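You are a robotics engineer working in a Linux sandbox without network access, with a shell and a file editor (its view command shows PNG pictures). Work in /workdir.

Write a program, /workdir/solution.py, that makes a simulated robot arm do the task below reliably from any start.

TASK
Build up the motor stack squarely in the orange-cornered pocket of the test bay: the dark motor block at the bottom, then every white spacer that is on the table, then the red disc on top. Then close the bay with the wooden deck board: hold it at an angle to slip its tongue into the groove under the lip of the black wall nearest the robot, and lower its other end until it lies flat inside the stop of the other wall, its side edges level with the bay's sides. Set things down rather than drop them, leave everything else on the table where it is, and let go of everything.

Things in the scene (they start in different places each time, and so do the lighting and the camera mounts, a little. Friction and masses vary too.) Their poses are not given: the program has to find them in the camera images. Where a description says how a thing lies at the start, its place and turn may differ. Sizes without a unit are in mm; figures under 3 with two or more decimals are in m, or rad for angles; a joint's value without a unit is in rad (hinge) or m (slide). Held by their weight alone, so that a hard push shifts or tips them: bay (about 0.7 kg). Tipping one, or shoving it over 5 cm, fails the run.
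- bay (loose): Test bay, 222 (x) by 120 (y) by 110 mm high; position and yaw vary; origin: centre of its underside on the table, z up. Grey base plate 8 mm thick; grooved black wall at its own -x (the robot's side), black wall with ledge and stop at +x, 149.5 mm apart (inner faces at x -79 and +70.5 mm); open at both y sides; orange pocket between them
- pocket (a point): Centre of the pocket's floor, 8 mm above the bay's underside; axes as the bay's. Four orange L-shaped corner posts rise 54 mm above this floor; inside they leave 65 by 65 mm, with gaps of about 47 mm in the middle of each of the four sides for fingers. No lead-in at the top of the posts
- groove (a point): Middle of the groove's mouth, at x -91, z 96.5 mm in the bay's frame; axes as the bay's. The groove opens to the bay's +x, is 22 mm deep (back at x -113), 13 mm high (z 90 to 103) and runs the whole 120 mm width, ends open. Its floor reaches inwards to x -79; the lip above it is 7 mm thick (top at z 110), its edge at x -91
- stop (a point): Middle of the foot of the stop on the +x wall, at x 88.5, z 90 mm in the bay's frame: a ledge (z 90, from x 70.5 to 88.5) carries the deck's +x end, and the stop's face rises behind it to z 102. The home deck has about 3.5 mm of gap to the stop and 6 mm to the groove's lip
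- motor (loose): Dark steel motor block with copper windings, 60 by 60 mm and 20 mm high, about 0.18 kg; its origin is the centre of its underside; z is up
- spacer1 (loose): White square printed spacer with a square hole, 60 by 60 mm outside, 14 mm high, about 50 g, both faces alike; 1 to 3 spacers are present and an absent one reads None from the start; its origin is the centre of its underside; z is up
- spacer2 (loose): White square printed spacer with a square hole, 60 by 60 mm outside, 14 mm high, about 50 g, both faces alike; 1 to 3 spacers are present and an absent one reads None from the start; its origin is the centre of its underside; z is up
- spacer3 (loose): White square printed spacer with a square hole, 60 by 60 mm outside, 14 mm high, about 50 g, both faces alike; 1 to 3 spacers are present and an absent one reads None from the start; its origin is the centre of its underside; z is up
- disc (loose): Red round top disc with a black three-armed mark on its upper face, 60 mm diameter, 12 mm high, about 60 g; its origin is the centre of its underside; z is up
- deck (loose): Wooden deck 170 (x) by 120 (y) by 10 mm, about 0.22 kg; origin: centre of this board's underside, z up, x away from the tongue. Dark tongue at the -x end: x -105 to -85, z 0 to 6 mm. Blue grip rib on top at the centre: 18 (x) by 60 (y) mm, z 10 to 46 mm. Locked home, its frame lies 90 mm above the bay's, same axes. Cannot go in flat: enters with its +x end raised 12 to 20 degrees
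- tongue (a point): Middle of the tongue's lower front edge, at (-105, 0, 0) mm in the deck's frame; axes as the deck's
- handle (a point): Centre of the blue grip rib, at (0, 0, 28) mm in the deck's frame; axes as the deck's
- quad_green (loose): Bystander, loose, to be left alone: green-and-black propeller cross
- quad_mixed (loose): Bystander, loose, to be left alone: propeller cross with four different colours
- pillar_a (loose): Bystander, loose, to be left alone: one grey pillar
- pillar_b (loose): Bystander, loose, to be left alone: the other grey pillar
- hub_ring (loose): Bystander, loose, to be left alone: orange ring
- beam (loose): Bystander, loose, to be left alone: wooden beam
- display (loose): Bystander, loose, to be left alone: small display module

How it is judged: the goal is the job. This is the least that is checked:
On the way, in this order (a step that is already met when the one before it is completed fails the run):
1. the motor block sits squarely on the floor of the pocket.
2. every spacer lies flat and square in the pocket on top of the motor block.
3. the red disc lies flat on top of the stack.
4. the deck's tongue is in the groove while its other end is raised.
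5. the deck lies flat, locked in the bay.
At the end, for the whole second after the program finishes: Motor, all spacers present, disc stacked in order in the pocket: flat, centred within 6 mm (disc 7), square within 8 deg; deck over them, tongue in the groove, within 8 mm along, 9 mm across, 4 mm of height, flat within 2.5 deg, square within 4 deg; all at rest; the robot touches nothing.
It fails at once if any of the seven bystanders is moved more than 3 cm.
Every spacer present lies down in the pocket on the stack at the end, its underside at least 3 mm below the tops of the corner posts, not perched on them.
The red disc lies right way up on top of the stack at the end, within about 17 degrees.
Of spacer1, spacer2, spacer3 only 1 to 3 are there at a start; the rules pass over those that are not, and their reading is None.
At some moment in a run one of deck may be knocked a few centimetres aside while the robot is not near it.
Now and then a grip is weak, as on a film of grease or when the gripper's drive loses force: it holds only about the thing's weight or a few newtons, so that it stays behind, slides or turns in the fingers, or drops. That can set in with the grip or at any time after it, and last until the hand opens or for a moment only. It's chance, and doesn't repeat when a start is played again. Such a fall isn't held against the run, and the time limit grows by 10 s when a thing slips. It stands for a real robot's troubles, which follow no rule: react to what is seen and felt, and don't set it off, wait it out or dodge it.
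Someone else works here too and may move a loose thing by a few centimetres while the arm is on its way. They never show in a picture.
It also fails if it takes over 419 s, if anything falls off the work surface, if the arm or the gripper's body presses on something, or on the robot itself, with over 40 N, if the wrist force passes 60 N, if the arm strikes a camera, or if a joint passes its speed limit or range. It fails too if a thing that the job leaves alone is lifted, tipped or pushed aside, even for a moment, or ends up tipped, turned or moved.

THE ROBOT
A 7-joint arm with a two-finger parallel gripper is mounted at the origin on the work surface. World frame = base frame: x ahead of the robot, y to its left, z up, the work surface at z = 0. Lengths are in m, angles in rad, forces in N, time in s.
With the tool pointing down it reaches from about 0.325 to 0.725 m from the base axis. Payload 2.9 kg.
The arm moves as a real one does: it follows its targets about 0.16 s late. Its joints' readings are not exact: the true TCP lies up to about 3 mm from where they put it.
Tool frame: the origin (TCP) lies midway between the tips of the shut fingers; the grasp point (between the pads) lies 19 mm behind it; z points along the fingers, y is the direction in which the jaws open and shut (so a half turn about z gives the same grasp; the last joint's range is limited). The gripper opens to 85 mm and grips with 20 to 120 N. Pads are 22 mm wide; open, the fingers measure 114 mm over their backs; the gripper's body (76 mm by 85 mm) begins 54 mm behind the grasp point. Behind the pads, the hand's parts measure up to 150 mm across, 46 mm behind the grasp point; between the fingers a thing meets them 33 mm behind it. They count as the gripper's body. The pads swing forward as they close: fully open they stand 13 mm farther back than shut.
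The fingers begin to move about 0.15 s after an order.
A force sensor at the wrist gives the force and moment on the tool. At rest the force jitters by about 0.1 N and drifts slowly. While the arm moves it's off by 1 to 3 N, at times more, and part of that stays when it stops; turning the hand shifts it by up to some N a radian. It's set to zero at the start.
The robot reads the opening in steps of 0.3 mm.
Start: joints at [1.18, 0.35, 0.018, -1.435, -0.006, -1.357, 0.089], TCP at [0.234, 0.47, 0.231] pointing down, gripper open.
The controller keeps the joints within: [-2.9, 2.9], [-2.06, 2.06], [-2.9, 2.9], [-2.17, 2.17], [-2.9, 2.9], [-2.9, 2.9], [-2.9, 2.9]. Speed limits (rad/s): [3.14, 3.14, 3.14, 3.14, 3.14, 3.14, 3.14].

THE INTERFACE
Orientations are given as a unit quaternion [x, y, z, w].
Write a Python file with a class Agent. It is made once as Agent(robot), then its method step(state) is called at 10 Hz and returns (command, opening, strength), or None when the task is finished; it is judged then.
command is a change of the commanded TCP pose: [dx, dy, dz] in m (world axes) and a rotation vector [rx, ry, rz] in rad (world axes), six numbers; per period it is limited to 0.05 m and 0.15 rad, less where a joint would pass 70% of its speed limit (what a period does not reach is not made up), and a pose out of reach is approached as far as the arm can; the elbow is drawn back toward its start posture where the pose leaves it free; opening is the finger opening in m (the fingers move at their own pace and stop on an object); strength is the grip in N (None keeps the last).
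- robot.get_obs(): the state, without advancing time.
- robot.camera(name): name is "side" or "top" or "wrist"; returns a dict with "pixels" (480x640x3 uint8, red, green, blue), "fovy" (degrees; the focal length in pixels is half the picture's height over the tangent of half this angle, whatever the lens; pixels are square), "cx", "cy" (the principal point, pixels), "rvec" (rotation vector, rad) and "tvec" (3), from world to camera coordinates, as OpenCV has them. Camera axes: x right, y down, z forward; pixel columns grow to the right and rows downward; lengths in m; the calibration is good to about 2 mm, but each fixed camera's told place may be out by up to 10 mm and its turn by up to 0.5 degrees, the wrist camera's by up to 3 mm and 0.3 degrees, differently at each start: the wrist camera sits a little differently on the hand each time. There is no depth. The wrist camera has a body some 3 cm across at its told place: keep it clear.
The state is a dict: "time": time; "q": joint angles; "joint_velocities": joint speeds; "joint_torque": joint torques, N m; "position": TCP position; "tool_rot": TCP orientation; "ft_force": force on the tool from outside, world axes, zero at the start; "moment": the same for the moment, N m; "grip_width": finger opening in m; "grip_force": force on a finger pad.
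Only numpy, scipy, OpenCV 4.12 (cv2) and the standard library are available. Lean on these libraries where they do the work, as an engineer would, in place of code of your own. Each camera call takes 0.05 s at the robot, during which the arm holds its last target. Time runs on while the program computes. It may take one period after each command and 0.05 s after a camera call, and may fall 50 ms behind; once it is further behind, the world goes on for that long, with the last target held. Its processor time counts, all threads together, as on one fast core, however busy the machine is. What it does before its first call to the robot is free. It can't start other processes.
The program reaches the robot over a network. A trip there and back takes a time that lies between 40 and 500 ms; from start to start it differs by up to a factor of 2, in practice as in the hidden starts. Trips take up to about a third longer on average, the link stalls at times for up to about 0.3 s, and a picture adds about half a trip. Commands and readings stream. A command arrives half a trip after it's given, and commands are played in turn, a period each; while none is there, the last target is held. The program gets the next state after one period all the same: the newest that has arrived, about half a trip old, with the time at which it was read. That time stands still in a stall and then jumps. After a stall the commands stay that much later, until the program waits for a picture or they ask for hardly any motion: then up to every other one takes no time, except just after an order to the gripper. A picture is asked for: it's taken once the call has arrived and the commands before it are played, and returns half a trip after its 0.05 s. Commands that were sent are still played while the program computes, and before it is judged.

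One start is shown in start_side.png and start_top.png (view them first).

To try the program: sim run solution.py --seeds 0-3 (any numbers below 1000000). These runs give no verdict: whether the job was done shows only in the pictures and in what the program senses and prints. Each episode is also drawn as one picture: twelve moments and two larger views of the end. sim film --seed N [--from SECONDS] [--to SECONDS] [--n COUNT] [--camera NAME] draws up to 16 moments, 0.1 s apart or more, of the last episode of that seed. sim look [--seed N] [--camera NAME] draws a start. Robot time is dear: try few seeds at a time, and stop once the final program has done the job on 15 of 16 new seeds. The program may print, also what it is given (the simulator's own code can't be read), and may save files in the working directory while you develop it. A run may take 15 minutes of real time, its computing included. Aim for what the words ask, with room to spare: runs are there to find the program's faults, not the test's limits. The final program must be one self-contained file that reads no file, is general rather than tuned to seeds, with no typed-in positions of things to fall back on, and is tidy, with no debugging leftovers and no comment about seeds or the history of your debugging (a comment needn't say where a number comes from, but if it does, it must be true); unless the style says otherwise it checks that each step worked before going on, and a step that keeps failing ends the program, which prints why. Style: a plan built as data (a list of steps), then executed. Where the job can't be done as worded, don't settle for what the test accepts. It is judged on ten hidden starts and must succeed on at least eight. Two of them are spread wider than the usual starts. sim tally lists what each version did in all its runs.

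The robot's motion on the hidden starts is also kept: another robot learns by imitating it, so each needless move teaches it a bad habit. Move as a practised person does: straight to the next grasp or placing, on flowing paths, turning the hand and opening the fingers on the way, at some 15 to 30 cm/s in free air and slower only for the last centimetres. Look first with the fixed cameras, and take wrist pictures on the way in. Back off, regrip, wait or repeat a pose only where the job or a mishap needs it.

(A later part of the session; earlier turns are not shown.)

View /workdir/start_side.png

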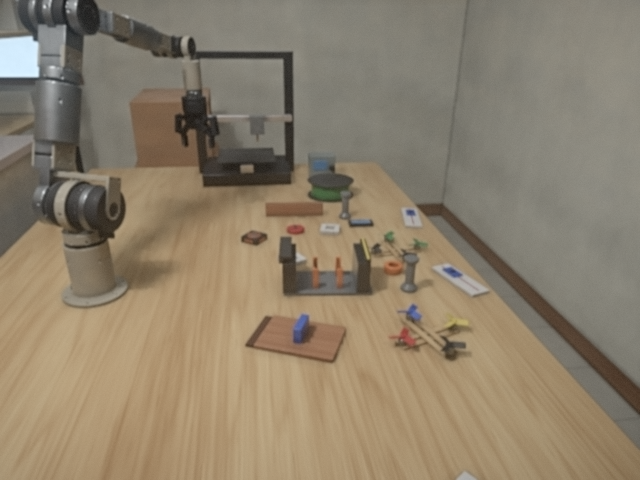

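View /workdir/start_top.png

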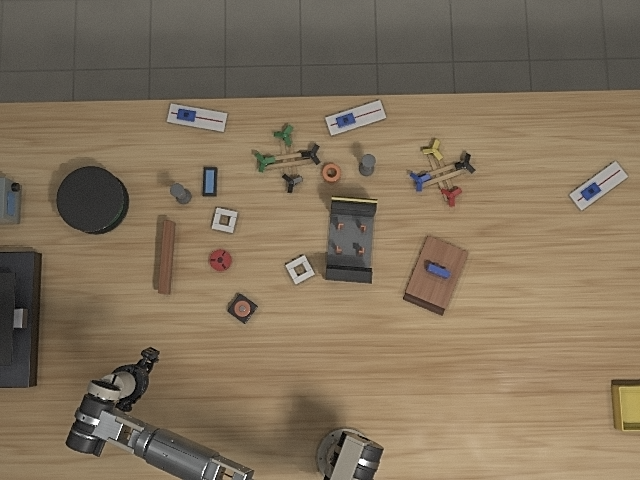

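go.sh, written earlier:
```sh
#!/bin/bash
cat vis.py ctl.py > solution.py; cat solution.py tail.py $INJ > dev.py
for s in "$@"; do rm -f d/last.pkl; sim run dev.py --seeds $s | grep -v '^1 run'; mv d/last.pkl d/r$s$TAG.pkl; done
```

```bash
cd /workdir && md5sum solution.py && wc -l vis.py ctl.py && cat ctl.py
```

```bash
cd /workdir && cat vis.py; cat t7.py t11.py go.sh
```

```text
8be12379fe4ff1aa5dd201e974c3297f  solution.py
  460 vis.py
  762 ctl.py
 1222 total


# ---------------------------------------------------------------- motion

FAST, APPROACH, SLOW, CREEP = 0.28, 0.16, 0.05, 0.015     # m/s
BRISK, GENTLE = 0.7, 0.3                                  # m/s^2
PERIOD = 0.1
METRIC = np.array([1, 1, 1, 0.22, 0.22, 0.22])            # path length per metre or radian
WRIST_RANGE = 2.6                                         # usable yaw about the radial direction
TURN_OVER = pose(roll=np.pi)

Waypoint = namedtuple("Waypoint", "pose speed blend", defaults=(FAST, 0.05))


class Mishap(Exception):
    """A step did not work."""


class GiveUp(Exception):
    """The job cannot be finished."""


class NotSeen(Mishap):
    """Something is not in the wrist picture where it should be."""


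class BadGrasp(Mishap):
    """The thing is still held, but not so that it can be placed."""


def hand_coordinates(hand):
    """Coordinates of a hand pose, with the yaw unwrapped as the last joint reaches it."""
    out = coordinates(hand)
    radial = np.arctan2(out[1], out[0])
    out[3] = radial + wrap(out[3] - radial)
    return out


def at_height(frame, height):
    return pose(z=height - frame[2, 3]) @ frame


def trajectory(start, waypoints, acceleration):
    """Hand poses, one a period, along the waypoints with rounded corners, from rest to rest."""
    knots, kept = [hand_coordinates(start) * METRIC], []
    for waypoint in waypoints:
        knot = hand_coordinates(waypoint.pose) * METRIC
        if np.linalg.norm(knot - knots[-1]) > 0.05 * MM:
            knots.append(knot)
            kept.append(waypoint)
    if not kept:
        return []
    t = np.linspace(0, 1, 41)[1:, None]
    path, limit = [knots[0][None]], [[0.0]]
    for i, waypoint in enumerate(kept, 1):
        enter = leave = corner = knots[i]
        if i < len(kept):
            back, on = path[-1][-1] - corner, knots[i + 1] - corner
            enter = corner + back * min(0.9, waypoint.blend / np.linalg.norm(back))
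            leave = corner + on * min(0.5, waypoint.blend / np.linalg.norm(on))
        path.append(path[-1][-1] * (1 - t) + enter * t)
        limit.append(np.full(len(t), waypoint.speed))
        if i < len(kept):
            path.append(enter * (1 - t) ** 2 + 2 * corner * t * (1 - t) + leave * t ** 2)
            limit.append(np.linspace(waypoint.speed, kept[i].speed, len(t)))
    path, speed = np.vstack(path), np.concatenate(limit)
    steps = np.linalg.norm(np.diff(path, axis=0), axis=1)
    bend = np.linalg.norm(np.diff(np.diff(path, axis=0) / steps[:, None], axis=0), axis=1)
    speed[1:-1] = np.minimum(speed[1:-1], np.sqrt(acceleration * (steps[1:] + steps[:-1]) / (bend + 1e-9)))
    speed[-1] = 0
    for i in range(len(steps)):
        speed[i + 1] = min(speed[i + 1], np.sqrt(speed[i] ** 2 + 2 * acceleration * steps[i]))
    for i in reversed(range(len(steps))):
        speed[i] = min(speed[i], np.sqrt(speed[i + 1] ** 2 + 2 * acceleration * steps[i]))
    times = np.r_[0, np.cumsum(2 * steps / (speed[1:] + speed[:-1]))]
    ticks = np.linspace(0, times[-1], int(np.ceil(times[-1] / PERIOD)) + 1)
    samples = make_interp_spline(times, path, k=1)(np.r_[ticks, times[-1]])
    return [pose(*row / METRIC) for row in uniform_filter1d(samples, 3, axis=0, mode="nearest")]


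class Arm:
    """Keeps the commanded hand pose. Its generators yield one command a period."""

    def __init__(self, state):
        self.state = state
        self.target = self.hand
        self.opening, self.strength = state["grip_width"], None

    @property
    def hand(self):
        tool = pose(*self.state["position"])
        tool[:3, :3] = Rotation.from_quat(self.state["tool_rot"]).as_matrix()
        return tool @ TURN_OVER

    @property
    def force(self):
        return np.array(self.state["ft_force"])

    @property
    def width(self):
        return self.state["grip_width"]

    def command(self, target):
        turn = Rotation.from_matrix(target[:3, :3] @ self.target[:3, :3].T).as_rotvec()
        change = np.r_[target[:3, 3] - self.target[:3, 3], turn]
        self.target = target
        return change, self.opening, self.strength

    def move(self, waypoints, *checks, acceleration=BRISK):
        for target in trajectory(self.target, waypoints, acceleration):
            for check in checks:
                check()
            yield self.command(target)

    def wait(self, seconds, until=lambda: False):
        """Hold still until the condition is met; returns whether it was."""
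        for _ in range(round(seconds / PERIOD)):
            if until():
                return True
            yield self.command(self.target)
        return until()

    def catch_up(self):
        """At rest, take over what the controller has cut from the commands at its limits."""
        def off():
            return np.linalg.norm(self.hand[:3, 3] - self.target[:3, 3]) > 2.2 * MM
        yield from self.wait(1.0, lambda: not off())
        if off():
            self.target = self.hand

    def bump_check(self, limit):
        """A check that fails once the wrist force has changed by more than the limit."""
        before = self.force

        def check():
            if np.linalg.norm(self.force - before) > limit:
                raise Mishap("the hand met something on its way")
        return check


# ---------------------------------------------------------------- finding things from the wrist

POOR_FIT, FAIR_FIT, GOOD_FIT, CLEAR_FIT = 0.47, 0.55, 0.66, 0.78
FREE = [0.01] * 3 + [0.2] * 3
WIDE_REACHES = (12, 7, 4, 2)
BACKDROP = Body(Model("grey ground", [box("plate", (-999, 999), (-999, 999), (-51, -50))]), pose())


def find_flat(view, body, scene, hiding, height_doubt=3 * MM):
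    """Fit a body that lies flat, searching wider if it has been moved."""
    hidden, fits = view.silhouette(hiding), []
    freedom = [0.01, 0.01, height_doubt, 0.2, 0, 0]
    reaches = WIDE_REACHES if body.model is DECK else WIDE_REACHES[1:]
    for reach, turn in ((0.015, 5 * DEG), (0.069, 35 * DEG)):
        turns = turned(body.pose, span(min(turn, body.model.period / 2), 5 * DEG))
        for start in view.search(body, scene, turns, lattice(*[span(reach, 3 * MM)] * 2), hidden)[:2]:
            fits.append(view.fit(Body(body.model, start), scene + hiding, freedom, reaches))
        if best_of(fits).quality > CLEAR_FIT:
            break
    return best_of(fits)


def find_tumbled(view, body, scene, hiding, highest):
    """Fit a body that may lie at any yaw, tilted, and up to some height."""
    def attitudes(place, tilts, yaw_step):
        leans = [pose()] + [pose(yaw=side) @ pose(pitch=tilt * DEG) @ pose(yaw=-side)
                            for side in np.arange(6) * 60 * DEG for tilt in tilts]
        yaws = yaw_of(body.pose) + span(min(body.model.period / 2, 45 * DEG) - 5 * DEG, yaw_step * DEG)
        return [pose(*place) @ lean @ pose(yaw=yaw) for lean in leans for yaw in yaws]

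    def refine(start, backdrop):
        alone = view.fit(Body(body.model, start), hiding + backdrop, FREE, WIDE_REACHES)
        result = Body(body.model, alone.pose)
        if alone.quality < 0.45 or len(view.edges(result, hiding).points) < 110:
            return alone._replace(quality=alone.quality / 2)
        among = view.fit(result, hiding + scene, FREE)
        return Fit(among.pose, (alone.quality + among.quality) / 2)

    hidden, eye, fits = view.silhouette(hiding), view.pose[:3, 3], []
    far = lattice(*[span(0.11, 7 * MM)] * 2, np.arange(0.01, highest, 0.03))
    backdrops = [[BACKDROP], []] if highest > POST_TOP else [[]]
    for backdrop in backdrops:
        roughs = view.search(body, backdrop, attitudes(body.pose[:2, 3], [28], 20), far, hidden, tolerance=11)
        for rough in roughs[:3]:
            place = rough[:3, 3]
            near = np.vstack([lattice(*[span(0.015, 3 * MM)] * 2) + (eye - place) * share
                              for share in span(0.12, 0.04)])
            starts = view.search(body, backdrop, attitudes(place, [18, 36], 13), near, hidden, tolerance=6)
            best = best_of(refine(start, backdrop) for start in starts[:5])
            nudged = [frame for axis in ("pitch", "roll") for frame in turned(best.pose, (-0.25, 0.25), axis)]
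            fits += [best, *(refine(start, backdrop) for start in nudged)]
            if best_of(fits).quality > CLEAR_FIT:
                break
    frame, quality = best_of(fits)
    sunk = max(-Body(body.model, frame).points[:, 2].min(), 0)
    sight = eye - frame[:3, 3]
    return Fit(pose(*sight * sunk / sight[2]) @ frame, quality)


def upside_down(view, body, hiding):
    """Whether the markings on top of the motor or the disc are missing from the picture."""
    if body.model not in (MOTOR, DISC):
        return False
    edges = view.edges(body, hiding)
    marking = np.hypot(*edges.points[:, :2].T) < 0.025
    seen = view.snap(view.project(apply(body.pose, edges.points)), edges, 2)[1]
    return marking.sum() > 10 and seen[marking].mean() < 0.35


def find_in_hand(view, body, fingers, scene):
    """Fit a held body, and tell whether it has slid or turned between the pads."""
    others = [fingers, *scene]
    axis, turning = ("roll", [0, 0.2]) if body.model is DECK else ("pitch", [0.2, 0])
    sliding = [5 * MM] * 3 + [0.02]
    level = [view.fit(body, others, sliding + [0, 0], WIDE_REACHES)]
    tilted = [view.fit(body, others, sliding + turning, WIDE_REACHES)]
    if best_of(level + tilted).quality < GOOD_FIT:
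        shifts = lattice(span(0.024, 1.5 * MM), zs=np.arange(-0.034, 0.01, 2 * MM)) @ fingers.pose[:3, :3].T
        start = view.search(body, others, [body.pose], shifts)[0]
        level.append(view.fit(Body(body.model, start), others, sliding + [0, 0]))
        starts = view.search(body, others, turned(body.pose, span(48 * DEG, 6 * DEG), axis), shifts)
        tilted += [view.fit(Body(body.model, start), others, sliding + turning) for start in starts[:4]]
    level, tilted = best_of(level), best_of(tilted)
    if tilted.quality > level.quality + 0.08 and tilt_of(inv(body.pose) @ tilted.pose) > 3.5 * DEG:
        return tilted, True
    seen, eye = apply(inv(body.pose), np.array([level.pose[:3, 3], view.pose[:3, 3]]))
    if abs(seen[2]) > (3.5 if body.model is DECK else 2.5) * MM:
        return level, True
    # Without a slip the joints know its height better than the picture does.
    along_sight = body.pose[:3, :3] @ (eye - seen) * seen[2] / (seen[2] - eye[2])
    return Fit(pose(*along_sight) @ level.pose, max(level.quality, tilted.quality)), False


# ---------------------------------------------------------------- the job

LOOK_HEIGHT = 0.11                 # of the TCP; the open fingertips then clear bay and pillars
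CARRY_HEIGHT = 0.123               # of a carried thing's underside
MAX_SPACERS = 3
MAX_TRIES = 6

# The deck's way in: x and z of the tongue's edge in the bay, the deck's tilt, the speed.
DECK_ENTRY = [
    (-0.0805, 0.118, 15 * DEG, 0.10),
    (-0.0835, 0.0952, 15 * DEG, 0.035),
    (-0.101, 0.0917, 15 * DEG, 0.022),
    (-0.104, 0.091, 10 * DEG, 0.04),
    (TONGUE_X - 0.5 * MM, 0.0912, 5 * DEG, 0.06),
    (TONGUE_X - 0.5 * MM, 0.0905, 0.7 * DEG, SLOW),
    (TONGUE_X - 0.5 * MM, LEDGE, 0, CREEP),
]

Grip = namedtuple("Grip", "width opening height strength yaws")
PART_GRIP = Grip(0.060, 0.080, -0.002, 25, np.arange(4) * np.pi / 2)
GRIPS = {
    MOTOR: PART_GRIP._replace(height=0.0),
    SPACER: PART_GRIP,
    DISC: PART_GRIP._replace(yaws=np.arange(24) * 15 * DEG),
    DECK: Grip(0.018, 0.050, 0.015, 28, [-np.pi / 2, np.pi / 2]),
}

Grasp = namedtuple("Grasp", "hand turn room")
Step = namedtuple("Step", "action body")


def clearance(hand, grip, obstacles):
    """The least gap between the open hand, coming in along its axis, and some points."""
    x, y, z = apply(inv(hand), obstacles).T
    up = z - tip_setback(grip.opening)
    half_x = np.interp(up, [0, 0.03, 0.04, 0.06, 0.065], [0.011, 0.012, 0.02, 0.022, 0.043])
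    half_x[(z > 0.125) & (x > 0)] = 0.095      # the wrist camera
    half_y = grip.opening / 2 + np.interp(up, [0, 0.012, 0.035, 0.052], [0.008, 0.011, 0.015, 0.033])
    gaps = np.c_[np.abs(x) - half_x, np.abs(y) - half_y]
    outside = np.linalg.norm(np.maximum(gaps, 0), axis=1) + np.minimum(gaps.max(1), 0)
    between_fingers = (np.abs(y) < grip.width / 2 - 3 * MM) & (up < 0.035)
    return outside[(z > tip_setback(grip.width) - MM) & ~between_fingers].min(initial=1.0)


def side_gap(body, points):
    """The least gap between a flat body's footprint and some points, as seen from above."""
    low, high = body.model.points[:, :2].min(0), body.model.points[:, :2].max(0)
    local = apply(inv(body.pose), points)[:, :2]
    return np.maximum(low - local, local - high).max(1).min(initial=1.0)


def way_out(body, obstacles):
    """A short level shift that takes a flat body away from the obstacles."""
    def merit(shift):
        gap = side_gap(Body(body.model, pose(*shift) @ body.pose), obstacles)
        return min(gap, 0.014) - 0.1 * np.linalg.norm(shift)
    return pose(*max(lattice(*[span(0.04, 0.008)] * 2), key=merit))


def deck_pose(bay, tongue_x, tongue_z, tilt):
    """The deck's pose with its tongue's edge at a place in the bay and its far end raised."""
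    return bay @ pose(tongue_x, 0, tongue_z, pitch=-tilt) @ pose(-TONGUE_X)


def upright(frame, height):
    return pose(*frame[:2, 3], height, yaw_of(frame))


class Agent:
    def __init__(self, robot):
        cv2.setNumThreads(1)
        self.robot = robot
        self.finders = {finder.model: finder for finder in (
            Finder(BAY, 0.5, 80), Finder(MOTOR, 0.36, 45), Finder(SPACER, 0.56, 45),
            Finder(DISC, 0.785, 5), Finder(DECK, 0.42, 180))}
        self.program = self.run()
        self.arm = None
        self.mount = None                  # the wrist camera's told pose in the hand's frame
        self.mount_error = np.zeros(3)     # and its offset from there
        self.bay = None
        self.loose, self.placed = [], []
        self.clutter = None
        self.top_poses = {}                # of the things that only the top camera has seen so far
        self.top_errors = [np.zeros(2)]    # shifts from its view to the wrist camera's
        self.grasp = None                  # the held thing's pose in the hand's frame
        self.free_spot = None              # hand pose at which it was taken from the table

    def step(self, state):
        self.arm = self.arm or Arm(state)
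        self.arm.state = state
        return next(self.program, None)

    # ---- plan and execution

    def make_plan(self, bodies):
        plan = []
        for body in bodies:
            if body.model is DECK:
                actions = [self.reach, self.grip, self.carry, self.slip_in, self.let_go]
            else:
                actions = [self.reach, self.grip, self.carry, self.lower_in, self.let_go]
            if body.model is DISC:
                actions.insert(0, self.check_for_spacers)
< truncated lines 341-475 >
...try of the job

    def from_top(self, frame):
        return pose(*np.median(self.top_errors, axis=0)) @ frame

    def sighted(self, body, frame):
        """Take over a pose seen from the wrist, and learn the top camera's error from it."""
        body.pose = frame
        from_above = self.top_poses.pop(body, None)
        if from_above is not None and distance(frame, from_above) < 0.026:
            self.top_errors.append((frame - from_above)[:2, 3])
            for other, top_pose in self.top_poses.items():
                other.pose = self.from_top(top_pose)

    def twins(self, body):
        """Things close by that could be mistaken for the body."""
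        return [other for other in self.loose
                if other is not body and other.model is body.model and distance(other.pose, body.pose) < 0.17]

    def move_bay(self, frame):
        for part in self.placed:
            part.pose = frame @ inv(self.bay.pose) @ part.pose
        self.sighted(self.bay, frame)

    def over_bay(self, frame, margin):
        return (np.abs((inv(self.bay.pose) @ frame)[:2, 3]) - margin < [0.115, 0.06]).all()

    def by_bay(self, body):
        return self.over_bay(body.pose, body.model.radius + 0.04)

    def home(self, body):
        """Where the body belongs."""
        stack = POCKET_FLOOR + sum(part.model.height for part in self.placed)
        return self.bay.pose @ pose(z=LEDGE if body.model is DECK else stack)

    def tick_off(self, body):
        """Count the body as placed if it was seen at home; returns whether it was."""
        offset = inv(self.home(body)) @ body.pose
        if body.model is DECK:
            offset, shift, tilt, yaw = pose(1.5 * MM) @ offset, [5 * MM, 5 * MM, 4 * MM], 2.5 * DEG, 3 * DEG
        else:
            shift, tilt, yaw = 5 * MM, 7 * DEG, 8 * DEG
        if ((np.abs(offset[:3, 3]) > shift).any() or tilt_of(offset) > tilt
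                or abs(wrap(yaw_of(offset), body.model.period)) > yaw):
            return False
        body.pose = self.home(body)
        self.loose.remove(body)
        self.placed.append(body)
        return True

    def obstacles(self, body):
        others = [other for other in (self.bay, *self.placed, *self.loose) if other is not body]
        return np.vstack([apply(self.from_top(pose()), self.clutter), *(other.points for other in others)])

    def choose_grasp(self, body):
        """The grasp with room for the hand and little turning."""
        grip, options = GRIPS[body.model], []
        table = lattice(*(centre + span(0.1, 0.01) for centre in body.pose[:2, 3]))
        obstacles = np.r_[self.obstacles(body), table]
        obstacles = obstacles[np.linalg.norm(obstacles[:, :2] - body.pose[:2, 3], axis=1) < 0.16]
        yaw_now = hand_coordinates(self.arm.target)[3]
        for turn, levelling in itertools.product(grip.yaws, (0, 0.5, 1) if body.fallen else (0,)):
            hand = body.pose @ pose(z=grip.height + (3 * MM if body.fallen else 0), yaw=turn)
            pitch = levelling * coordinates(hand)[4]
            hand = hand @ pose(z=0.01, pitch=-pitch) @ pose(z=-0.01)
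            x, y, _, yaw = hand_coordinates(hand)[:4]
            if abs(yaw - np.arctan2(y, x)) < WRIST_RANGE:
                yaw_home = yaw_of(self.bay.pose) + (turn if body.model is DECK else 0)
                room = clearance(hand, grip, obstacles)
                turning = abs(yaw - yaw_now) + 1.05 * abs(yaw - yaw_home) + 15 * abs(pitch)
                merit = min(room, 0.015) + 0.08 * min(room, 0.045) - 0.002 * turning
                options.append((merit, Grasp(hand, turn, room)))
        return max(options, key=lambda option: option[0])[1]

    def above_bay(self, body):
        """The hand pose from which one picture shows both the held body and the bay."""
        if body.model is not DECK:
            return self.bay.pose @ pose(z=CARRY_HEIGHT) @ inv(self.grasp)
        x, _, tilt, _ = DECK_ENTRY[0]
        # A little aside, so that the camera sees the bay past the deck's edge.
        return deck_pose(self.bay.pose, x, CARRY_HEIGHT + 0.01, tilt) @ inv(self.grasp) @ pose(-0.035)

    def deck_entry(self):
        return [Waypoint(deck_pose(self.bay.pose, x, z, tilt) @ inv(self.grasp), speed, 0.012 if z > LIP_TOP else 0.005)
                for x, z, tilt, speed in DECK_ENTRY]

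    def way_up(self, body):
        """Waypoints that lift the held body clear of everything."""
        hand = self.arm.target
        held = Body(body.model, hand @ self.grasp)
        if body.model is DECK:
            x, y, z = apply(inv(self.bay.pose) @ held.pose, np.array([TONGUE_X, 0, 0]))
            if -0.118 < x < -0.085 and abs(y) < 0.1 and abs(z - LEDGE) < 0.01:
                way = [Waypoint(step.pose @ self.grasp @ pose(y=y) @ inv(self.grasp), SLOW, 0.005)
                       for step in self.deck_entry()[3::-1]]
                return way + [Waypoint(pose(z=0.02) @ way[-1].pose, APPROACH, 0.01)]
        rise = CARRY_HEIGHT + 0.015 - held.points[:, 2].min()
        if rise < 0.02:
            return []
        obstacles, way = self.obstacles(body), []
        if held.pose[2, 3] < 5 * MM and side_gap(held, apply(self.from_top(pose()), self.clutter)) < 4 * MM:
            # It may lie under a propeller blade: draw it out just above the table.
            out = way_out(held, obstacles)
            hand, held.pose = out @ hand, out @ held.pose
            way = [Waypoint(pose(z=5 * MM) @ self.arm.target, SLOW, 0.003),
                   Waypoint(pose(z=6 * MM) @ hand, APPROACH, 0.008)]
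        tall, own = obstacles[obstacles[:, 2] > 0.07, :2], held.points[:, :2]
        gaps, nearest = KDTree(tall).query(own)
        away = held.pose[:2, 3] - tall[nearest[gaps.argmin()]]
        lean = away / np.linalg.norm(away) * max(0.025 - gaps.min(), 0)
        return way + [Waypoint(pose(*lean, rise) @ hand, FAST, min(0.5 * rise, 0.025 + gaps.min()))]

    def holds(self, body):
        return self.grasp is not None and self.arm.width > GRIPS[body.model].width - 5 * MM

    def holding_check(self, body):
        def check():
            held = self.arm.hand @ self.grasp
            if not self.holds(body):
                body.pose = pose(*0.7 * (held - body.pose)[:2, 3]) @ body.pose      # about where it lands
                raise Mishap("it slipped out of the fingers")
            body.pose = held
        return check

    # ---- steps

    def check_for_spacers(self, _):
        """Before the disc goes on, plan for any spacer that the first picture did not show."""
        room = MAX_SPACERS - sum(part.model is SPACER for part in self.placed)
        found = self.finders[SPACER].find(View(self.robot.camera("top")), MAX_SPACERS) if room else []
        left = [Body(SPACER, self.from_top(frame)) for frame in found if distance(frame, self.bay.pose) > 0.07]
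        self.loose += left[:room]
        yield from ()
        return self.make_plan(left[:room])

    def reach(self, body):
        """Fly over the body, look at it, and bring the open fingers down around it."""
        arm, grip = self.arm, GRIPS[body.model]
        arm.opening = PART_GRIP.opening
        height = LOOK_HEIGHT + (0.02 if body.model is DECK else 0)
        hand = self.choose_grasp(body).hand
        if body.fallen and self.by_bay(body):
            height += 0.12 if body.model is DECK else 0.025
            if body.model is not DECK:
                hand = pose(*body.pose[:2, 3], yaw=yaw_of(self.bay.pose))
        for _ in range(2):
            above = upright(hand, height)
            rise = [Waypoint(at_height(arm.target, max(height, 0.14)), FAST, 0.06)]
            yield from arm.move((rise if arm.target[2, 3] < height - 0.025 else []) + [Waypoint(above)])
            if body.fallen:
                self.see_fallen(*self.look(), body)
                if self.tick_off(body):
                    return
            else:
                self.see_loose(*self.look(), body)
            hand, turn, room = self.choose_grasp(body)
            if abs(yaw_of(inv(above) @ hand)) < 50 * DEG and distance(above, hand) < (0.025 if body.fallen else 0.06):
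                break
        if room < -0.008 or tilt_of(hand) > 50 * DEG:
            raise Mishap("there is no room for the hand around it")
        if body.model is not DECK:
            body.pose = body.pose @ pose(yaw=turn)
        if not body.fallen:
            self.free_spot = hand
        arm.opening = np.clip(grip.opening + room - 0.01, grip.width + 7 * MM, grip.opening)
        speed, last_speed = (SLOW, CREEP) if body.fallen else (APPROACH, SLOW)
        yield from arm.move([Waypoint(hand @ pose(z=0.07), APPROACH, 0.03),
                             Waypoint(hand @ pose(z=0.012), speed, 0.01), Waypoint(hand, last_speed)],
                            arm.bump_check(10), acceleration=0.5)

    def grip(self, body):
        """Close the fingers and feel the body between them."""
        arm, grip = self.arm, GRIPS[body.model]
        arm.opening, arm.strength = 0.0, grip.strength
        yield from arm.wait(2.5, lambda: arm.width < grip.width - 3 * MM or (
            arm.width < grip.width + 1.5 * MM and arm.state["grip_force"] > 1))
        if abs(arm.width - grip.width) > 3 * MM:
            raise Mishap("the fingers did not close on it")
        held = inv(arm.hand) @ body.pose
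        turn = pose(yaw=round(yaw_of(held) / (np.pi / 2)) * np.pi / 2)
        x, _, z, _, pitch, _ = coordinates(held @ inv(turn))
        self.grasp = pose(x, 0, z, pitch=pitch if body.fallen else 0) @ turn
        if body.fallen and (body.model is DECK or abs(pitch) > 6 * DEG):
            raise BadGrasp("it lay askew, so the grasp is not exact")

    def carry(self, body):
        """Bring the body over the bay and see both in one picture."""
        arm, holding = self.arm, self.holding_check(body)
        for _ in range(2):
            yield from arm.move([*self.way_up(body), Waypoint(self.above_bay(body))], holding)
            view, fingers = self.look()
            holding()
            body.pose = fingers.pose @ self.grasp
            expected = self.bay.pose
            self.see_bay(view, [fingers, body], 0 if body.model is DECK else 1 / (1 + len(self.placed)))
            fit, slipped = find_in_hand(view, body, fingers, [self.bay, *self.placed])
            if fit.quality < FAIR_FIT + (0.06 if body.model is DECK else 0):
                raise BadGrasp("it is not seen where it was gripped")
            self.grasp = inv(fingers.pose) @ fit.pose
            x, _, z = self.grasp[:3, 3]
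            unfit = slipped if body.model is DECK else abs(x) > 9 * MM or z > 5 * MM or tilt_of(self.grasp) > 8 * DEG
            if unfit:
                raise BadGrasp("it has slid or turned in the fingers")
            if distance(expected, self.bay.pose) < 0.025:
                break
        yield from arm.catch_up()

    def lower_in(self, body):
        """Lower a part between the posts onto the stack."""
        def hand(height):
            return self.bay.pose @ pose(z=height) @ inv(self.grasp)

        seat = self.home(body)[2, 3]
        yield from self.set_down(body, [
            Waypoint(hand(0.108), 0.1, 0.012), Waypoint(hand(max(POST_TOP, seat) + 0.008), 0.1, 0.004),
            Waypoint(hand(seat + 0.002), 0.06, 0.001), Waypoint(hand(seat), CREEP)])

    def slip_in(self, body):
        """Slide the tilted deck's tongue under the lip, then pivot it down onto the ledge."""
        yield from self.set_down(body, self.deck_entry())

    def set_down(self, body, waypoints, slack=0.006):
        """Follow the waypoints and press lightly, going further down until support is felt."""
        arm, holding, bump, loads = self.arm, self.holding_check(body), self.arm.bump_check(14), []
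        last = waypoints[-1]._replace(pose=pose(z=-1.3 * MM) @ waypoints[-1].pose)

        def check():
            holding()
            loads.append(arm.force[2])
            if arm.hand[2, 3] > last.pose[2, 3] + 5 * MM:
                bump()

        def supported():
            return arm.force[2] > np.median(loads[-12:]) + 1.5

        yield from arm.move([*waypoints[:-1], last], check, acceleration=GENTLE)
        yield from arm.wait(1.2, lambda: supported() or arm.hand[2, 3] < last.pose[2, 3] + 1.2 * MM)
        while not supported():
            holding()
            if arm.target[2, 3] < last.pose[2, 3] - slack:
                raise Mishap("no support was felt under it")
            yield arm.command(pose(z=-0.25 * MM) @ arm.target)

    def let_go(self, body):
        """Open the fingers and see that the body lies where it belongs."""
        arm = self.arm
        arm.opening, self.grasp = GRIPS[body.model].opening, None
        body.pose = self.home(body)
        yield from arm.wait(3 * PERIOD if body.model is DECK else 2 * PERIOD)
        if body.model is DECK:
            yield from arm.move([Waypoint(pose(z=0.1) @ arm.target, APPROACH)], acceleration=GENTLE)
        view, fingers = self.look()
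        if body.model is DECK:
            fit = view.fit(self.bay, [fingers, body], [5 * MM, 5 * MM, 0, 0.05, 0, 0], WIDE_REACHES)
            if fit.quality > FAIR_FIT:
                self.move_bay(fit.pose)
        fit = view.fit(body, [fingers, self.bay, *self.placed], [3 * MM] * 3 + [0.05, 0.01, 0.01], WIDE_REACHES)
        body.pose = fit.pose
        if fit.quality < FAIR_FIT or not self.tick_off(body):
            raise Mishap("it is not seen lying where it belongs")

    # ---- mishaps

    def recover(self, body, mishap):
        """Get into a safe state; returns the action with which to go on."""
        arm = self.arm
        if self.holds(body):
            if not isinstance(mishap, BadGrasp):
                yield from arm.move(self.way_up(body))
                if isinstance(mishap, NotSeen):
                    yield from self.see_from_above(body)
                return self.carry
            with suppress(Mishap):
                yield from self.put_back(body)
        if arm.width > GRIPS[body.model].width - 5 * MM:
            arm.opening = max(arm.opening, GRIPS[body.model].opening)
            yield from arm.wait(4 * PERIOD)
        elif arm.target[2, 3] < LOOK_HEIGHT:
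            yield from arm.move([Waypoint(at_height(arm.target, LOOK_HEIGHT))])
        self.grasp = None
        body.pose, body.fallen = upright(body.pose, 0), True
        if isinstance(mishap, NotSeen):
            yield from self.see_from_above(body)
        return self.reach

    def put_back(self, body):
        """Set a badly held body down where it was taken from, to grip it afresh."""
        lowest = apply(self.grasp, body.model.points)[:, 2].min()
        spot = at_height(self.free_spot, 6 * MM - lowest)
        yield from self.arm.move([*self.way_up(body), Waypoint(pose(z=CARRY_HEIGHT) @ spot, FAST, 0.02),
                                  Waypoint(pose(z=0.03) @ spot, APPROACH)], self.holding_check(body))
        yield from self.set_down(body, [Waypoint(spot, 0.025)], slack=0.012)
```

```text
"""Stack motor, spacers and disc in the bay's pocket, then close the bay with the deck.

Things are found roughly from the top camera, and exactly by fitting their solid
models to the edges in wrist pictures. Before a placing, one picture shows both the
held thing and the bay, so that the errors of the camera and of the joints cancel.
Poses are 4x4 matrices in metres; the solid models are written in millimetres.
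The hand's frame is the tool frame turned over, so that its z points up.
"""
import itertools
from collections import Counter, namedtuple
from contextlib import suppress
from dataclasses import dataclass

import cv2
import numpy as np
from scipy.interpolate import make_interp_spline
from scipy.ndimage import median_filter, uniform_filter1d
from scipy.optimize import least_squares
from scipy.spatial import ConvexHull, KDTree
from scipy.spatial.transform import Rotation

MM = 1e-3
DEG = np.pi / 180


# ---------------------------------------------------------------- poses

def pose(x=0.0, y=0.0, z=0.0, yaw=0.0, pitch=0.0, roll=0.0):
    out = np.eye(4)
    out[:3, :3] = Rotation.from_euler("ZYX", [yaw, pitch, roll]).as_matrix()
    out[:3, 3] = x, y, z
    return out


def coordinates(frame):
    """The six arguments of pose() that give this frame."""
    return np.r_[frame[:3, 3], Rotation.from_matrix(frame[:3, :3]).as_euler("ZYX")]


def apply(frame, points):
    return points @ frame[:3, :3].T + frame[:3, 3]


def yaw_of(frame):
    return np.arctan2(frame[1, 0], frame[0, 0])


def tilt_of(frame):
    return np.arccos(np.clip(frame[2, 2], -1, 1))


def distance(first, second):
    """Between two poses, as seen from above."""
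    return np.linalg.norm(first[:2, 3] - second[:2, 3])


def wrap(angle, period=2 * np.pi):
    return (angle + period / 2) % period - period / 2


def span(reach, step):
    count = int(round(reach / step))
    return np.arange(-count, count + 1) * step


inv = np.linalg.inv


# ---------------------------------------------------------------- solid models

COLOURS = {
    "table": (185, 150, 115), "white": (200, 198, 188), "steel": (72, 70, 68),
    "copper": (210, 125, 85), "silver": (175, 172, 168), "red": (190, 68, 68),
    "black": (58, 57, 55), "plate": (108, 108, 106), "orange": (185, 108, 68),
    "yellow": (200, 188, 95), "wood": (155, 108, 76), "tongue": (88, 63, 52),
    "blue": (78, 100, 175), "pad": (30, 29, 27), "unknown": (0, 0, 0),
}
MATERIALS = list(COLOURS)
TABLE, UNKNOWN = MATERIALS.index("table"), MATERIALS.index("unknown")


def features(rgb):
    """Log brightness (played down) and two log colour ratios: light only offsets them."""
    mix = np.float32([[0.13, 1, 0], [0.13, -1, 1], [0.13, 0, -1]])
    return np.log(np.float32(rgb) + 12) @ mix


# A surface is a material facing up or, SIDE further on, the same material on a darker side face.
SIDE = len(MATERIALS)
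PALETTE = features([np.multiply(colour, light) for light in (1, 0.62) for colour in COLOURS.values()])


class Prism:
    """An upright convex prism of one material, with slightly rounded edges."""

    def __init__(self, material, outline, heights):
        low, high = (np.c_[outline, np.full(len(outline), z)] * MM for z in heights)
        self.corners = np.r_[low, high]
        self.planes = np.unique(ConvexHull(self.corners).equations.round(7), axis=0)
        self.rounding = min(0.085 * np.ptp(self.corners, axis=0).min(), 1.6 * MM)
        self.edges = list(zip(high, np.roll(high, 1, 0)))
        self.surfaces = np.full(len(self.planes), MATERIALS.index(material))
        if heights[1] - heights[0] > 1:
            self.surfaces[np.abs(self.planes[:, 2]) < 0.5] += SIDE
            self.edges += zip(low, np.roll(low, 1, 0))
            if len(outline) == 4:
                self.edges += zip(low, high)

    def bevel(self, point):
        """From the centre of the rounding to this point on a sharp edge."""
        faces = np.abs(self.planes @ np.r_[point, 1]) < 1e-6
        return self.rounding * self.planes[faces, :3].sum(0)

    def hit(self, origin, rays):
        """The surface by which each ray enters the prism, and how far along (inf for a miss)."""
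        slope = self.planes[:, :3] @ rays.T + 1e-12
        reach = -(self.planes[:, :3] @ origin + self.planes[:, 3])[:, None] / slope
        entries = np.where(slope < 0, reach, -np.inf)
        enter, leave = entries.max(0), np.where(slope > 0, reach, np.inf).min(0)
        return self.surfaces[entries.argmax(0)], np.where((enter < leave) & (enter > 0), enter, np.inf)


def box(material, xs, ys, zs):
    return Prism(material, [(xs[i], ys[j]) for i, j in ((0, 0), (1, 0), (1, 1), (0, 1))], zs)


def cylinder(material, radius, zs):
    angles = np.arange(24) * 15 * DEG
    return Prism(material, radius * np.c_[np.cos(angles), np.sin(angles)], zs)


class Model:
    """Prisms, with points sampled along their edges; it looks alike every `period` of yaw."""

    def __init__(self, name, prisms, period=2 * np.pi, spacing=3 * MM):
        self.name, self.prisms, self.period = name, prisms, period
        points, tangents, bevels = [], [], []
        for prism, start, end in ((prism, *edge) for prism in prisms for edge in prism.edges):
            length = np.linalg.norm(end - start)
            count = int(np.clip(round(length / spacing), 1, 24))
            points.append(start + np.outer((np.arange(count) + 0.5) / count, end - start))
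            tangents.append(np.tile((end - start) / length, (count, 1)))
            bevels.append(np.tile(prism.bevel((start + end) / 2), (count, 1)))
        self.points, self.tangents, self.bevels = map(np.vstack, (points, tangents, bevels))
        self.height = np.floor(self.points[:, 2].max() / MM + 0.01) * MM      # without the thin markings
        self.radius = np.hypot(*self.points[:, :2].T).max()

    def outline(self, index, eye):
        """These edge points, drawn in to where the rounded edge ends as seen from the eye."""
        points, bevels = self.points[index], self.bevels[index]
        across = np.cross(points - eye, self.tangents[index])
        across /= np.linalg.norm(across, axis=1, keepdims=True)
        outward = (across * bevels).sum(1)
        inset = np.maximum(np.abs(outward) - np.linalg.norm(bevels, axis=1) / np.sqrt(2), 0)
        return points - across * (np.sign(outward) * inset)[:, None]


SIGNS = (-1, 1)
# Sizes are as the things appear in pictures, which may differ a little from the nominal ones.
MOTOR = Model("motor", [
    box("steel", (-29.65, 29.65), (-29.65, 29.65), (0, 20)),
    cylinder("copper", 21.6, (20, 20.3)),
    cylinder("silver", 8.65, (20, 20.6))], period=np.pi / 2)
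SPACER = Model("spacer", [
    *(box("white", (-30, 30), (14 * s, 30 * s), (0, 14)) for s in SIGNS),
    *(box("white", (14 * s, 30 * s), (-14, 14), (0, 14)) for s in SIGNS)], period=np.pi / 2)
DISC = Model("disc", [
    cylinder("red", 29.6, (0, 12)),
    cylinder("black", 8, (12, 12.2))], period=15 * DEG)
DECK = Model("deck", [
    box("wood", (-85, 85), (-60, 60), (0, 10)),
    box("tongue", (-105, -85), (-60, 60), (0, 6)),
    box("blue", (-9, 9), (-30, 30), (10, 46))])
BAY = Model("bay", [
    box("plate", (-113, 109), (-60, 60), (0, 8)),
    box("black", (-113, -79), (-60, 60), (8, 90)),
    box("black", (-120.7, -113), (-60, 60), (90, 103)),
    box("black", (-120.7, -91), (-60, 60), (103, 110)),
    box("black", (70.5, 102.5), (-60, 60), (8, 90)),
    box("black", (88.5, 102.5), (-60, 60), (90, 102)),
    box("yellow", (92.5, 98.6), (-60.9, 60.9), (101.5, 102.3)),
    *(box("orange", (x * s, 36.5 * s), (y * t, 36.5 * t), (8, 62))
      for s in SIGNS for t in SIGNS for x, y in ((23.5, 32.5), (32.5, 23.5)))])
POCKET_FLOOR, POST_TOP, LEDGE, LIP_TOP = 0.008, 0.062, 0.090, 0.110
TONGUE_X = -0.105


@dataclass(eq=False)
class Body:
    model: Model
    pose: np.ndarray
    fallen: bool = False               # if so, it may lie tilted or on top of something

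    @property
    def points(self):
        return apply(self.pose, self.model.points)


def tip_setback(width):
    """How far the fingertips stand behind the TCP at this opening."""
    return np.interp(width, [0.02, 0.04, 0.06, 0.072, 0.085], [0, 0.0016, 0.0052, 0.0085, 0.013])


def pads_model(width):
    """The dark inner faces of the pads, in the hand's frame."""
    half, tip = width / 2 / MM, tip_setback(width) / MM
    return Model("pads", [box("pad", (-11, 11), (half * s, (half + 0.3) * s), (tip, tip + 37))
                          for s in SIGNS], spacing=1.5 * MM)


def fingers_model(width):
    """A generous hull of the fingers, in the hand's frame: what it hides is ignored."""
    half, tip = width / 2 / MM, tip_setback(width) / MM
    return Model("fingers", [
        box("unknown", (-x, x), ((half - inner) * s, (half + outer) * s), (tip + back, 90))
        for s in SIGNS
        for x, inner, outer, back in ((13, 1, 11, -2), (14, 1, 18, 12), (23, 8, 60, 33))],
        spacing=1.0)


def cast(bodies, origin, rays):
    """Surface and distance of what each ray meets first."""
    surface, depth = np.full(len(rays), TABLE), np.full(len(rays), np.inf)
    for body in bodies:
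        local_origin, local_rays = apply(inv(body.pose), origin), rays @ body.pose[:3, :3]
        for prism in body.model.prisms:
            met, reach = prism.hit(local_origin, local_rays)
            surface = np.where(reach < depth, met, surface)
            depth = np.minimum(depth, reach)
    return surface, depth


# ---------------------------------------------------------------- fitting models to pictures

Edges = namedtuple("Edges", "points normals contrasts")
Fit = namedtuple("Fit", "pose quality")


class View:
    """A picture, and the pose of the camera that took it."""

    def __init__(self, shot):
        self.rgb = np.float32(shot["pixels"])
        self.features = features(cv2.GaussianBlur(self.rgb, (0, 0), 0.7))
        self.size = np.array(self.rgb.shape[1::-1])
        self.focal = self.size[1] / 2 / np.tan(shot["fovy"] * DEG / 2)
        self.centre = np.array([shot["cx"], shot["cy"]])
        to_camera = pose(*np.ravel(shot["tvec"]))
        to_camera[:3, :3] = Rotation.from_rotvec(np.ravel(shot["rvec"])).as_matrix()
        self.pose = inv(to_camera)

    def project(self, points):
        local = apply(inv(self.pose), points)
        return self.focal * local[..., :2] / local[..., 2:] + self.centre

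    def cast(self, bodies, pixels):
        rays = np.c_[(pixels - self.centre) / self.focal, np.ones(len(pixels))]
        return cast(bodies, self.pose[:3, 3], rays @ self.pose[:3, :3].T)

    def edges(self, body, others):
        """The body's edge points that should show as a change of surface."""
        model = body.model
        world = body.points
        pixels = self.project(world)
        index = np.flatnonzero(((pixels > 4) & (pixels < self.size - 5)).all(1))
        depth = apply(inv(self.pose), world[index])[:, 2]
        scene = [body, *others]
        index = index[self.cast(scene, pixels[index])[1] > depth - 0.5 * MM]
        world, pixels = world[index], pixels[index]
        along = self.project(world + MM * model.tangents[index] @ body.pose[:3, :3].T) - pixels
        length = np.linalg.norm(along, axis=1) + 1e-9
        normals = along[:, ::-1] * [1, -1] / length[:, None]
        ahead, just_ahead, just_behind, behind = (
            self.cast(scene, pixels + offset * normals)[0] for offset in (2, 0.3, -0.3, -2))
        keep = (just_ahead != just_behind) & (ahead != behind)
        keep &= (ahead % SIDE != UNKNOWN) & (behind % SIDE != UNKNOWN)
        keep &= length > 0.2 * length.max(initial=0)
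        points = model.outline(index[keep], apply(inv(body.pose), self.pose[:3, 3]))
        return Edges(points, normals[keep], PALETTE[ahead[keep]] - PALETTE[behind[keep]])

    def search(self, body, others, turns, shifts, hidden=None, tolerance=4):
        """Each turned pose of the body under its best world shift, the best match first."""
        matches = [(-np.inf, body.pose)]
        flat = self.features.reshape(-1, 3)
        if hidden is not None:
            flat = np.where(hidden.reshape(-1, 1), np.float32(0), flat)
        to_camera = inv(self.pose)
        moves = np.float32(shifts @ to_camera[:3, :3].T)[:, None]
        for frame in turns:
            edges = self.edges(Body(body.model, frame), others)
            if len(edges.points) < 20:
                continue
            pick = np.linspace(0, len(edges.points) - 1, 90).astype(int)
            points, normals, contrasts = (part[pick] for part in edges)
            local = np.float32(apply(to_camera @ frame, points)) + moves
            pixels = self.focal * local[..., :2] / local[..., 2:] + self.centre
            sides = [np.clip(pixels + s * tolerance * normals + 0.5, 0, self.size - 1).astype(int)
                     for s in (1, -1)]
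            ahead, behind = (flat[side[..., 1] * self.size[0] + side[..., 0]] for side in sides)
            seen = ahead - behind
            agreement = 2 * np.einsum("snc,nc->sn", seen, contrasts) / (
                np.einsum("snc,snc->sn", seen, seen) + (contrasts ** 2).sum(1))
            scores = (agreement * (ahead[..., 0] > 0) * (behind[..., 0] > 0)).mean(1)
            matches.append((scores.max(), pose(*shifts[scores.argmax()]) @ frame))
        return [frame for _, frame in sorted(matches, key=lambda match: -match[0])]

    def silhouette(self, bodies):
        mask = np.zeros(self.rgb.shape[:2], np.uint8)
        for body in bodies:
            for prism in body.model.prisms:
                corners = np.int32(self.project(apply(body.pose, prism.corners)))
                cv2.fillConvexPoly(mask, cv2.convexHull(corners), 1)
        return mask > 0

    def snap(self, pixels, edges, reach):
        """Where along its normal each edge is seen, in pixels, and whether it is seen."""
        offsets = span(reach + 2.5, 0.5)
        grid = np.float32(pixels[:, None] + offsets[:, None] * edges.normals[:, None])
        feature, colour = (cv2.remap(image, grid, None, cv2.INTER_LINEAR, None, cv2.BORDER_REPLICATE)
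                           for image in (self.features, self.rgb))
        expected = edges.contrasts / (edges.contrasts ** 2).sum(1, keepdims=True)
        change = feature[:, 7:-3] - feature[:, 3:-7]
        # Shadows can reverse a contrast, so any sharp change counts, though for less.
        response = np.maximum(np.einsum("nkc,nc->nk", change, expected),
                              0.3 * np.tanh(np.linalg.norm(change * [2, 1, 1], axis=2) / 0.11))
        peak = (response * (1 - 0.4 * (offsets[5:-5] / reach) ** 2)).argmax(1)
        rows, window = np.arange(len(peak))[:, None], peak[:, None] + 5 + np.arange(-3, 4)
        weight = ((colour[rows, window + 1] - colour[rows, window - 1]) ** 2).sum(2) ** 2 + 1e-6
        return (weight * offsets[window]).sum(1) / weight.sum(1), response[rows[:, 0], peak] > 0.2

    def fit(self, body, others, freedom, reaches=(7, 4, 2)):
        """Refine a pose. `freedom` is the doubt in its six coordinates, in the body's frame.

        The quality is the share of the edge points that are seen where the result puts them;
        a pose that shows few points cannot score high.
        """
        freedom = np.asarray(freedom, float)
        basis = np.diag(freedom)[freedom > 0]
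        change = np.zeros(len(basis))

        def placed(values):
            return body.pose @ pose(*(values @ basis))

        def residuals(values, points, targets, normals):
            gaps = self.project(apply(placed(values), points)) - targets
            return np.r_[(gaps * normals).sum(1), np.repeat(values / 4, 16)]

        for reach in reaches:
            edges = self.edges(Body(body.model, placed(change)), others)
            if len(edges.points) < 20:
                return Fit(body.pose, 0.0)
            pixels = self.project(apply(placed(change), edges.points))
            offsets, seen = self.snap(pixels, edges, reach)
            targets = pixels + offsets[:, None] * edges.normals
            result = least_squares(residuals, change, loss="cauchy", f_scale=reach / 4, max_nfev=10,
                                   ftol=1e-3, args=(edges.points[seen], targets[seen], edges.normals[seen]))
            change = result.x
        return Fit(placed(change), (np.abs(result.fun[:seen.sum()]) < 1.3).sum() / max(len(seen), 95))


def best_of(fits):
    return max(fits, key=lambda fit: fit.quality)


def lattice(xs=(0,), ys=(0,), zs=(0,)):
    return np.array(list(itertools.product(xs, ys, zs)), float)


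def turned(frame, angles, axis="yaw"):
    return [frame @ pose(**{axis: angle}) for angle in angles]


# ---------------------------------------------------------------- the table from above

CELL = 3 * MM
MAP_X, MAP_Y = np.arange(0.10, 0.92, CELL), np.arange(-0.78, 0.78, CELL)
MAP_POINTS = np.stack(np.meshgrid(MAP_X, MAP_Y, indexing="ij"), -1)


def table_map(view, height, image=None):
    """The picture's features, or another image of the same view, laid out on a level plane."""
    image = view.features if image is None else image
    points = np.dstack([MAP_POINTS, np.full(MAP_POINTS.shape[:2], height)])
    return cv2.remap(image, np.float32(view.project(points)), None, cv2.INTER_LINEAR,
                     None, cv2.BORDER_REPLICATE)


def clutter(view, bodies):
    """Points (x, y, height) of what stands on the table besides the given bodies."""
    image = table_map(view, 0.015)
    small = cv2.resize(image, None, fx=0.125, fy=0.125, interpolation=cv2.INTER_AREA)
    table = cv2.resize(median_filter(small, (15, 15, 1)), image.shape[1::-1])
    light, redness, yellowness = cv2.split(cv2.GaussianBlur(image, (0, 0), 0.8) - table)
    known = cv2.dilate(np.uint8(view.silhouette(bodies)), np.ones((7, 7)))
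    free = table_map(view, 0.015, known) == 0

    def solid(mask, size):
        kernel = cv2.getStructuringElement(cv2.MORPH_ELLIPSE, (size, size))
        return cv2.morphologyEx(np.uint8(mask & free), cv2.MORPH_OPEN, kernel) > 0

    coloured, brown = np.hypot(redness, yellowness) > 0.14, (redness > 0.045) & (light < -0.07)
    blue = cv2.dilate(np.uint8(solid(redness + yellowness < -0.62, 3)), np.ones((13, 13))) > 0
    pillars = solid((redness + yellowness < -0.17) & (light < 0.05) & ~blue, 7)
    taken = pillars | solid(coloured | brown | (light < -0.27), 3)
    return np.c_[MAP_POINTS[taken], np.where(pillars[taken], 0.105, 0.04)]


class Finder:
    """Finds a model on the table by correlation with renderings of it from above."""

    def __init__(self, model, threshold, yaw_range):
        self.model, self.threshold = model, threshold
        self.stride = 2 if model.radius > 0.08 else 1
        self.yaws = np.arange(-yaw_range, yaw_range, 10) * DEG
        self.templates = [self.render(yaw) for yaw in self.yaws]
        self.spun = np.mean([self.render(yaw, 0.75 * model.radius) for yaw in self.yaws], axis=0)

    def coarse(self, image):
        return cv2.GaussianBlur(image, (0, 0), 0.6 * self.stride)[::self.stride, ::self.stride]

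    def render(self, yaw, half_size=None):
        body, eye = Body(self.model, pose(yaw=yaw)), np.array([0, 0, 50.0])
        extent = np.abs(apply(body.pose, self.model.points)).max(0)[:2]
        step = CELL * self.stride
        xs, ys = (span(np.ceil(((half_size or half) + 8 * MM) / step) * step, CELL) for half in extent)
        surface = cast([body], eye, lattice(xs, ys) - eye)[0]
        return self.coarse(PALETTE[surface].reshape(len(xs), len(ys), 3))

    def match(self, image, place):
        """The best (correlation, cell, yaw) close to a cell of the map."""
        results = []
        for yaw, template in zip(self.yaws, self.templates):
            low, high = (place + s * (np.array(template.shape[:2]) // 2 + 4) for s in SIGNS)
            patch = image[low[0]:high[0] + 1, low[1]:high[1] + 1]
            _, score, _, at = cv2.minMaxLoc(cv2.matchTemplate(patch, template, cv2.TM_CCOEFF_NORMED))
            results.append((score, tuple(place + at[::-1] - 4), yaw))
        return max(results)

    def find(self, view, most=1, lenient=False):
        """The poses of the things of this model in the picture, the clearest first."""
        border, step = 32, CELL * self.stride
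        image = self.coarse(table_map(view, 0.6 * self.model.height))
        image = cv2.copyMakeBorder(image, *[border] * 4, cv2.BORDER_REPLICATE)
        trim = border - len(self.spun) // 2
        likely = cv2.matchTemplate(image, self.spun, cv2.TM_CCOEFF_NORMED)[trim:-trim, trim:-trim]
        peaks = np.argwhere(likely == cv2.dilate(likely, np.ones((13, 13))))
        peaks = peaks[np.argsort(-likely[tuple(peaks.T)])[:most + 4]]
        found = []
        for score, cell, yaw in sorted((self.match(image, peak + border) for peak in peaks), reverse=True):
            rough = pose(*(MAP_POINTS[0, 0] + (np.array(cell) - border) * step), yaw=yaw)
            if score < self.threshold - 0.06 * lenient or len(found) == most:
                break
            if all(distance(rough, other) > 0.04 for other in found):
                body = Body(self.model, rough)
                body.pose = view.search(body, [], turned(rough, span(4 * DEG, 4 * DEG)),
                                        lattice(*[span(2 * step, 2 * MM)] * 2), tolerance=1.5)[0]
                fit = view.fit(body, [], [0.02, 0.02, 0, 0.3, 0, 0], (2, 1.5))
                if fit.quality > 0.6:
                    found.append(fit.pose)
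        return found
from show import *
import collections
cv2.setNumThreads(1)
for s,t in(('2a',2.7),('9a',3.2),('3j',2.8),('33',3.0)):
    L,P,F=load(s);m=[f for f in F if f[2]=='motor'][-1 if 0 else 1][4][:3,3];st=min((l[0] for l in L),key=lambda x:abs(x['time']-t));print(s,st['time'],(st['position']-m)*1e3,'pic',P[2][2]['time'])
for s in '17 21 29 33 37 43'.split():
    L,P,F=load(s);d=collections.defaultdict(float)
    for st,T,c,o in L:d[c[:4]]=max(d[c[:4]],round(float(np.linalg.norm(st['ft_force']))))
    Q=np.array([l[0]['q'] for l in L]);print(s,dict(d),abs(Q).max(0).round(2).tolist())
S=pickle.load(open('d/start_56543.pkl','rb'));I=[]
class Rb:
    def camera(s,n):return {**S['top'],'pixels':s.im}
r=Rb();a=Agent(r);a.arm=Arm(S['st'])
for s in range(48):
    r.im=cv2.imread(f'tops/{s}.png')[...,::-1];list(a.survey());o=[]
    v=View(r.camera(0));im=r.im[...,::-1].copy();c=a.clutter
    for p,h in zip(v.project(np.c_[c[:,:2],0*c[:,0]+.015]),c[:,2]): cv2.circle(im,tuple(np.int32(p)),0,(0,0,255) if h>.1 else (255,255,0))
    for b in list(a.loose):
        g=a.choose_grasp(b);o.append(min(99,round(g.room*1e3)));a.loose.remove(b);a.arm.target=a.bay.pose
        p=np.int32(v.project(apply(g.hand if b.model is not DECK else b.pose@pose(-.05,yaw=np.pi/2),np.array([[0,.055,0],[0,-.055,0]]))));cv2.line(im,p[0],p[1],(0,255,0),2)
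    a.arm.target=a.arm.hand;print(s,o,end=' | ');I.append(im[110:380,90:570])
dbg.mont(I[8:32],4,'m1.png')
from show import *
L,P,F=load(3006)
class Rb:
    i=-1
    def camera(s,n): s.i+=1;return P[s.i][1]
    def get_obs(s):return P[s.i][2]
a=Agent(Rb());a.arm=Arm(L[0][0]);a.measure_mount();list(a.survey());m=a.loose[0]
def rep():
    print([(b.model.name,coordinates(b.pose)[[0,1,3]]*U[[0,1,3]]) for b in a.loose+[a.bay]],a.top_errors)
    for t in GRIPS[MOTOR].yaws[:2]:
        h=m.pose@pose(yaw=t);print([round(clearance(h,GRIPS[MOTOR],p)*1e3) for p in [apply(a.from_top(pose()),a.clutter),a.bay.points,*[b.points for b in a.loose[1:]]]])
rep();a.see_loose(*a.look(),m);rep()
#!/bin/bash
cat vis.py ctl.py > solution.py; cat solution.py tail.py $INJ > dev.py
for s in "$@"; do rm -f d/last.pkl; sim run dev.py --seeds $s | grep -v '^1 run'; mv d/last.pkl d/r$s$TAG.pkl; done
```

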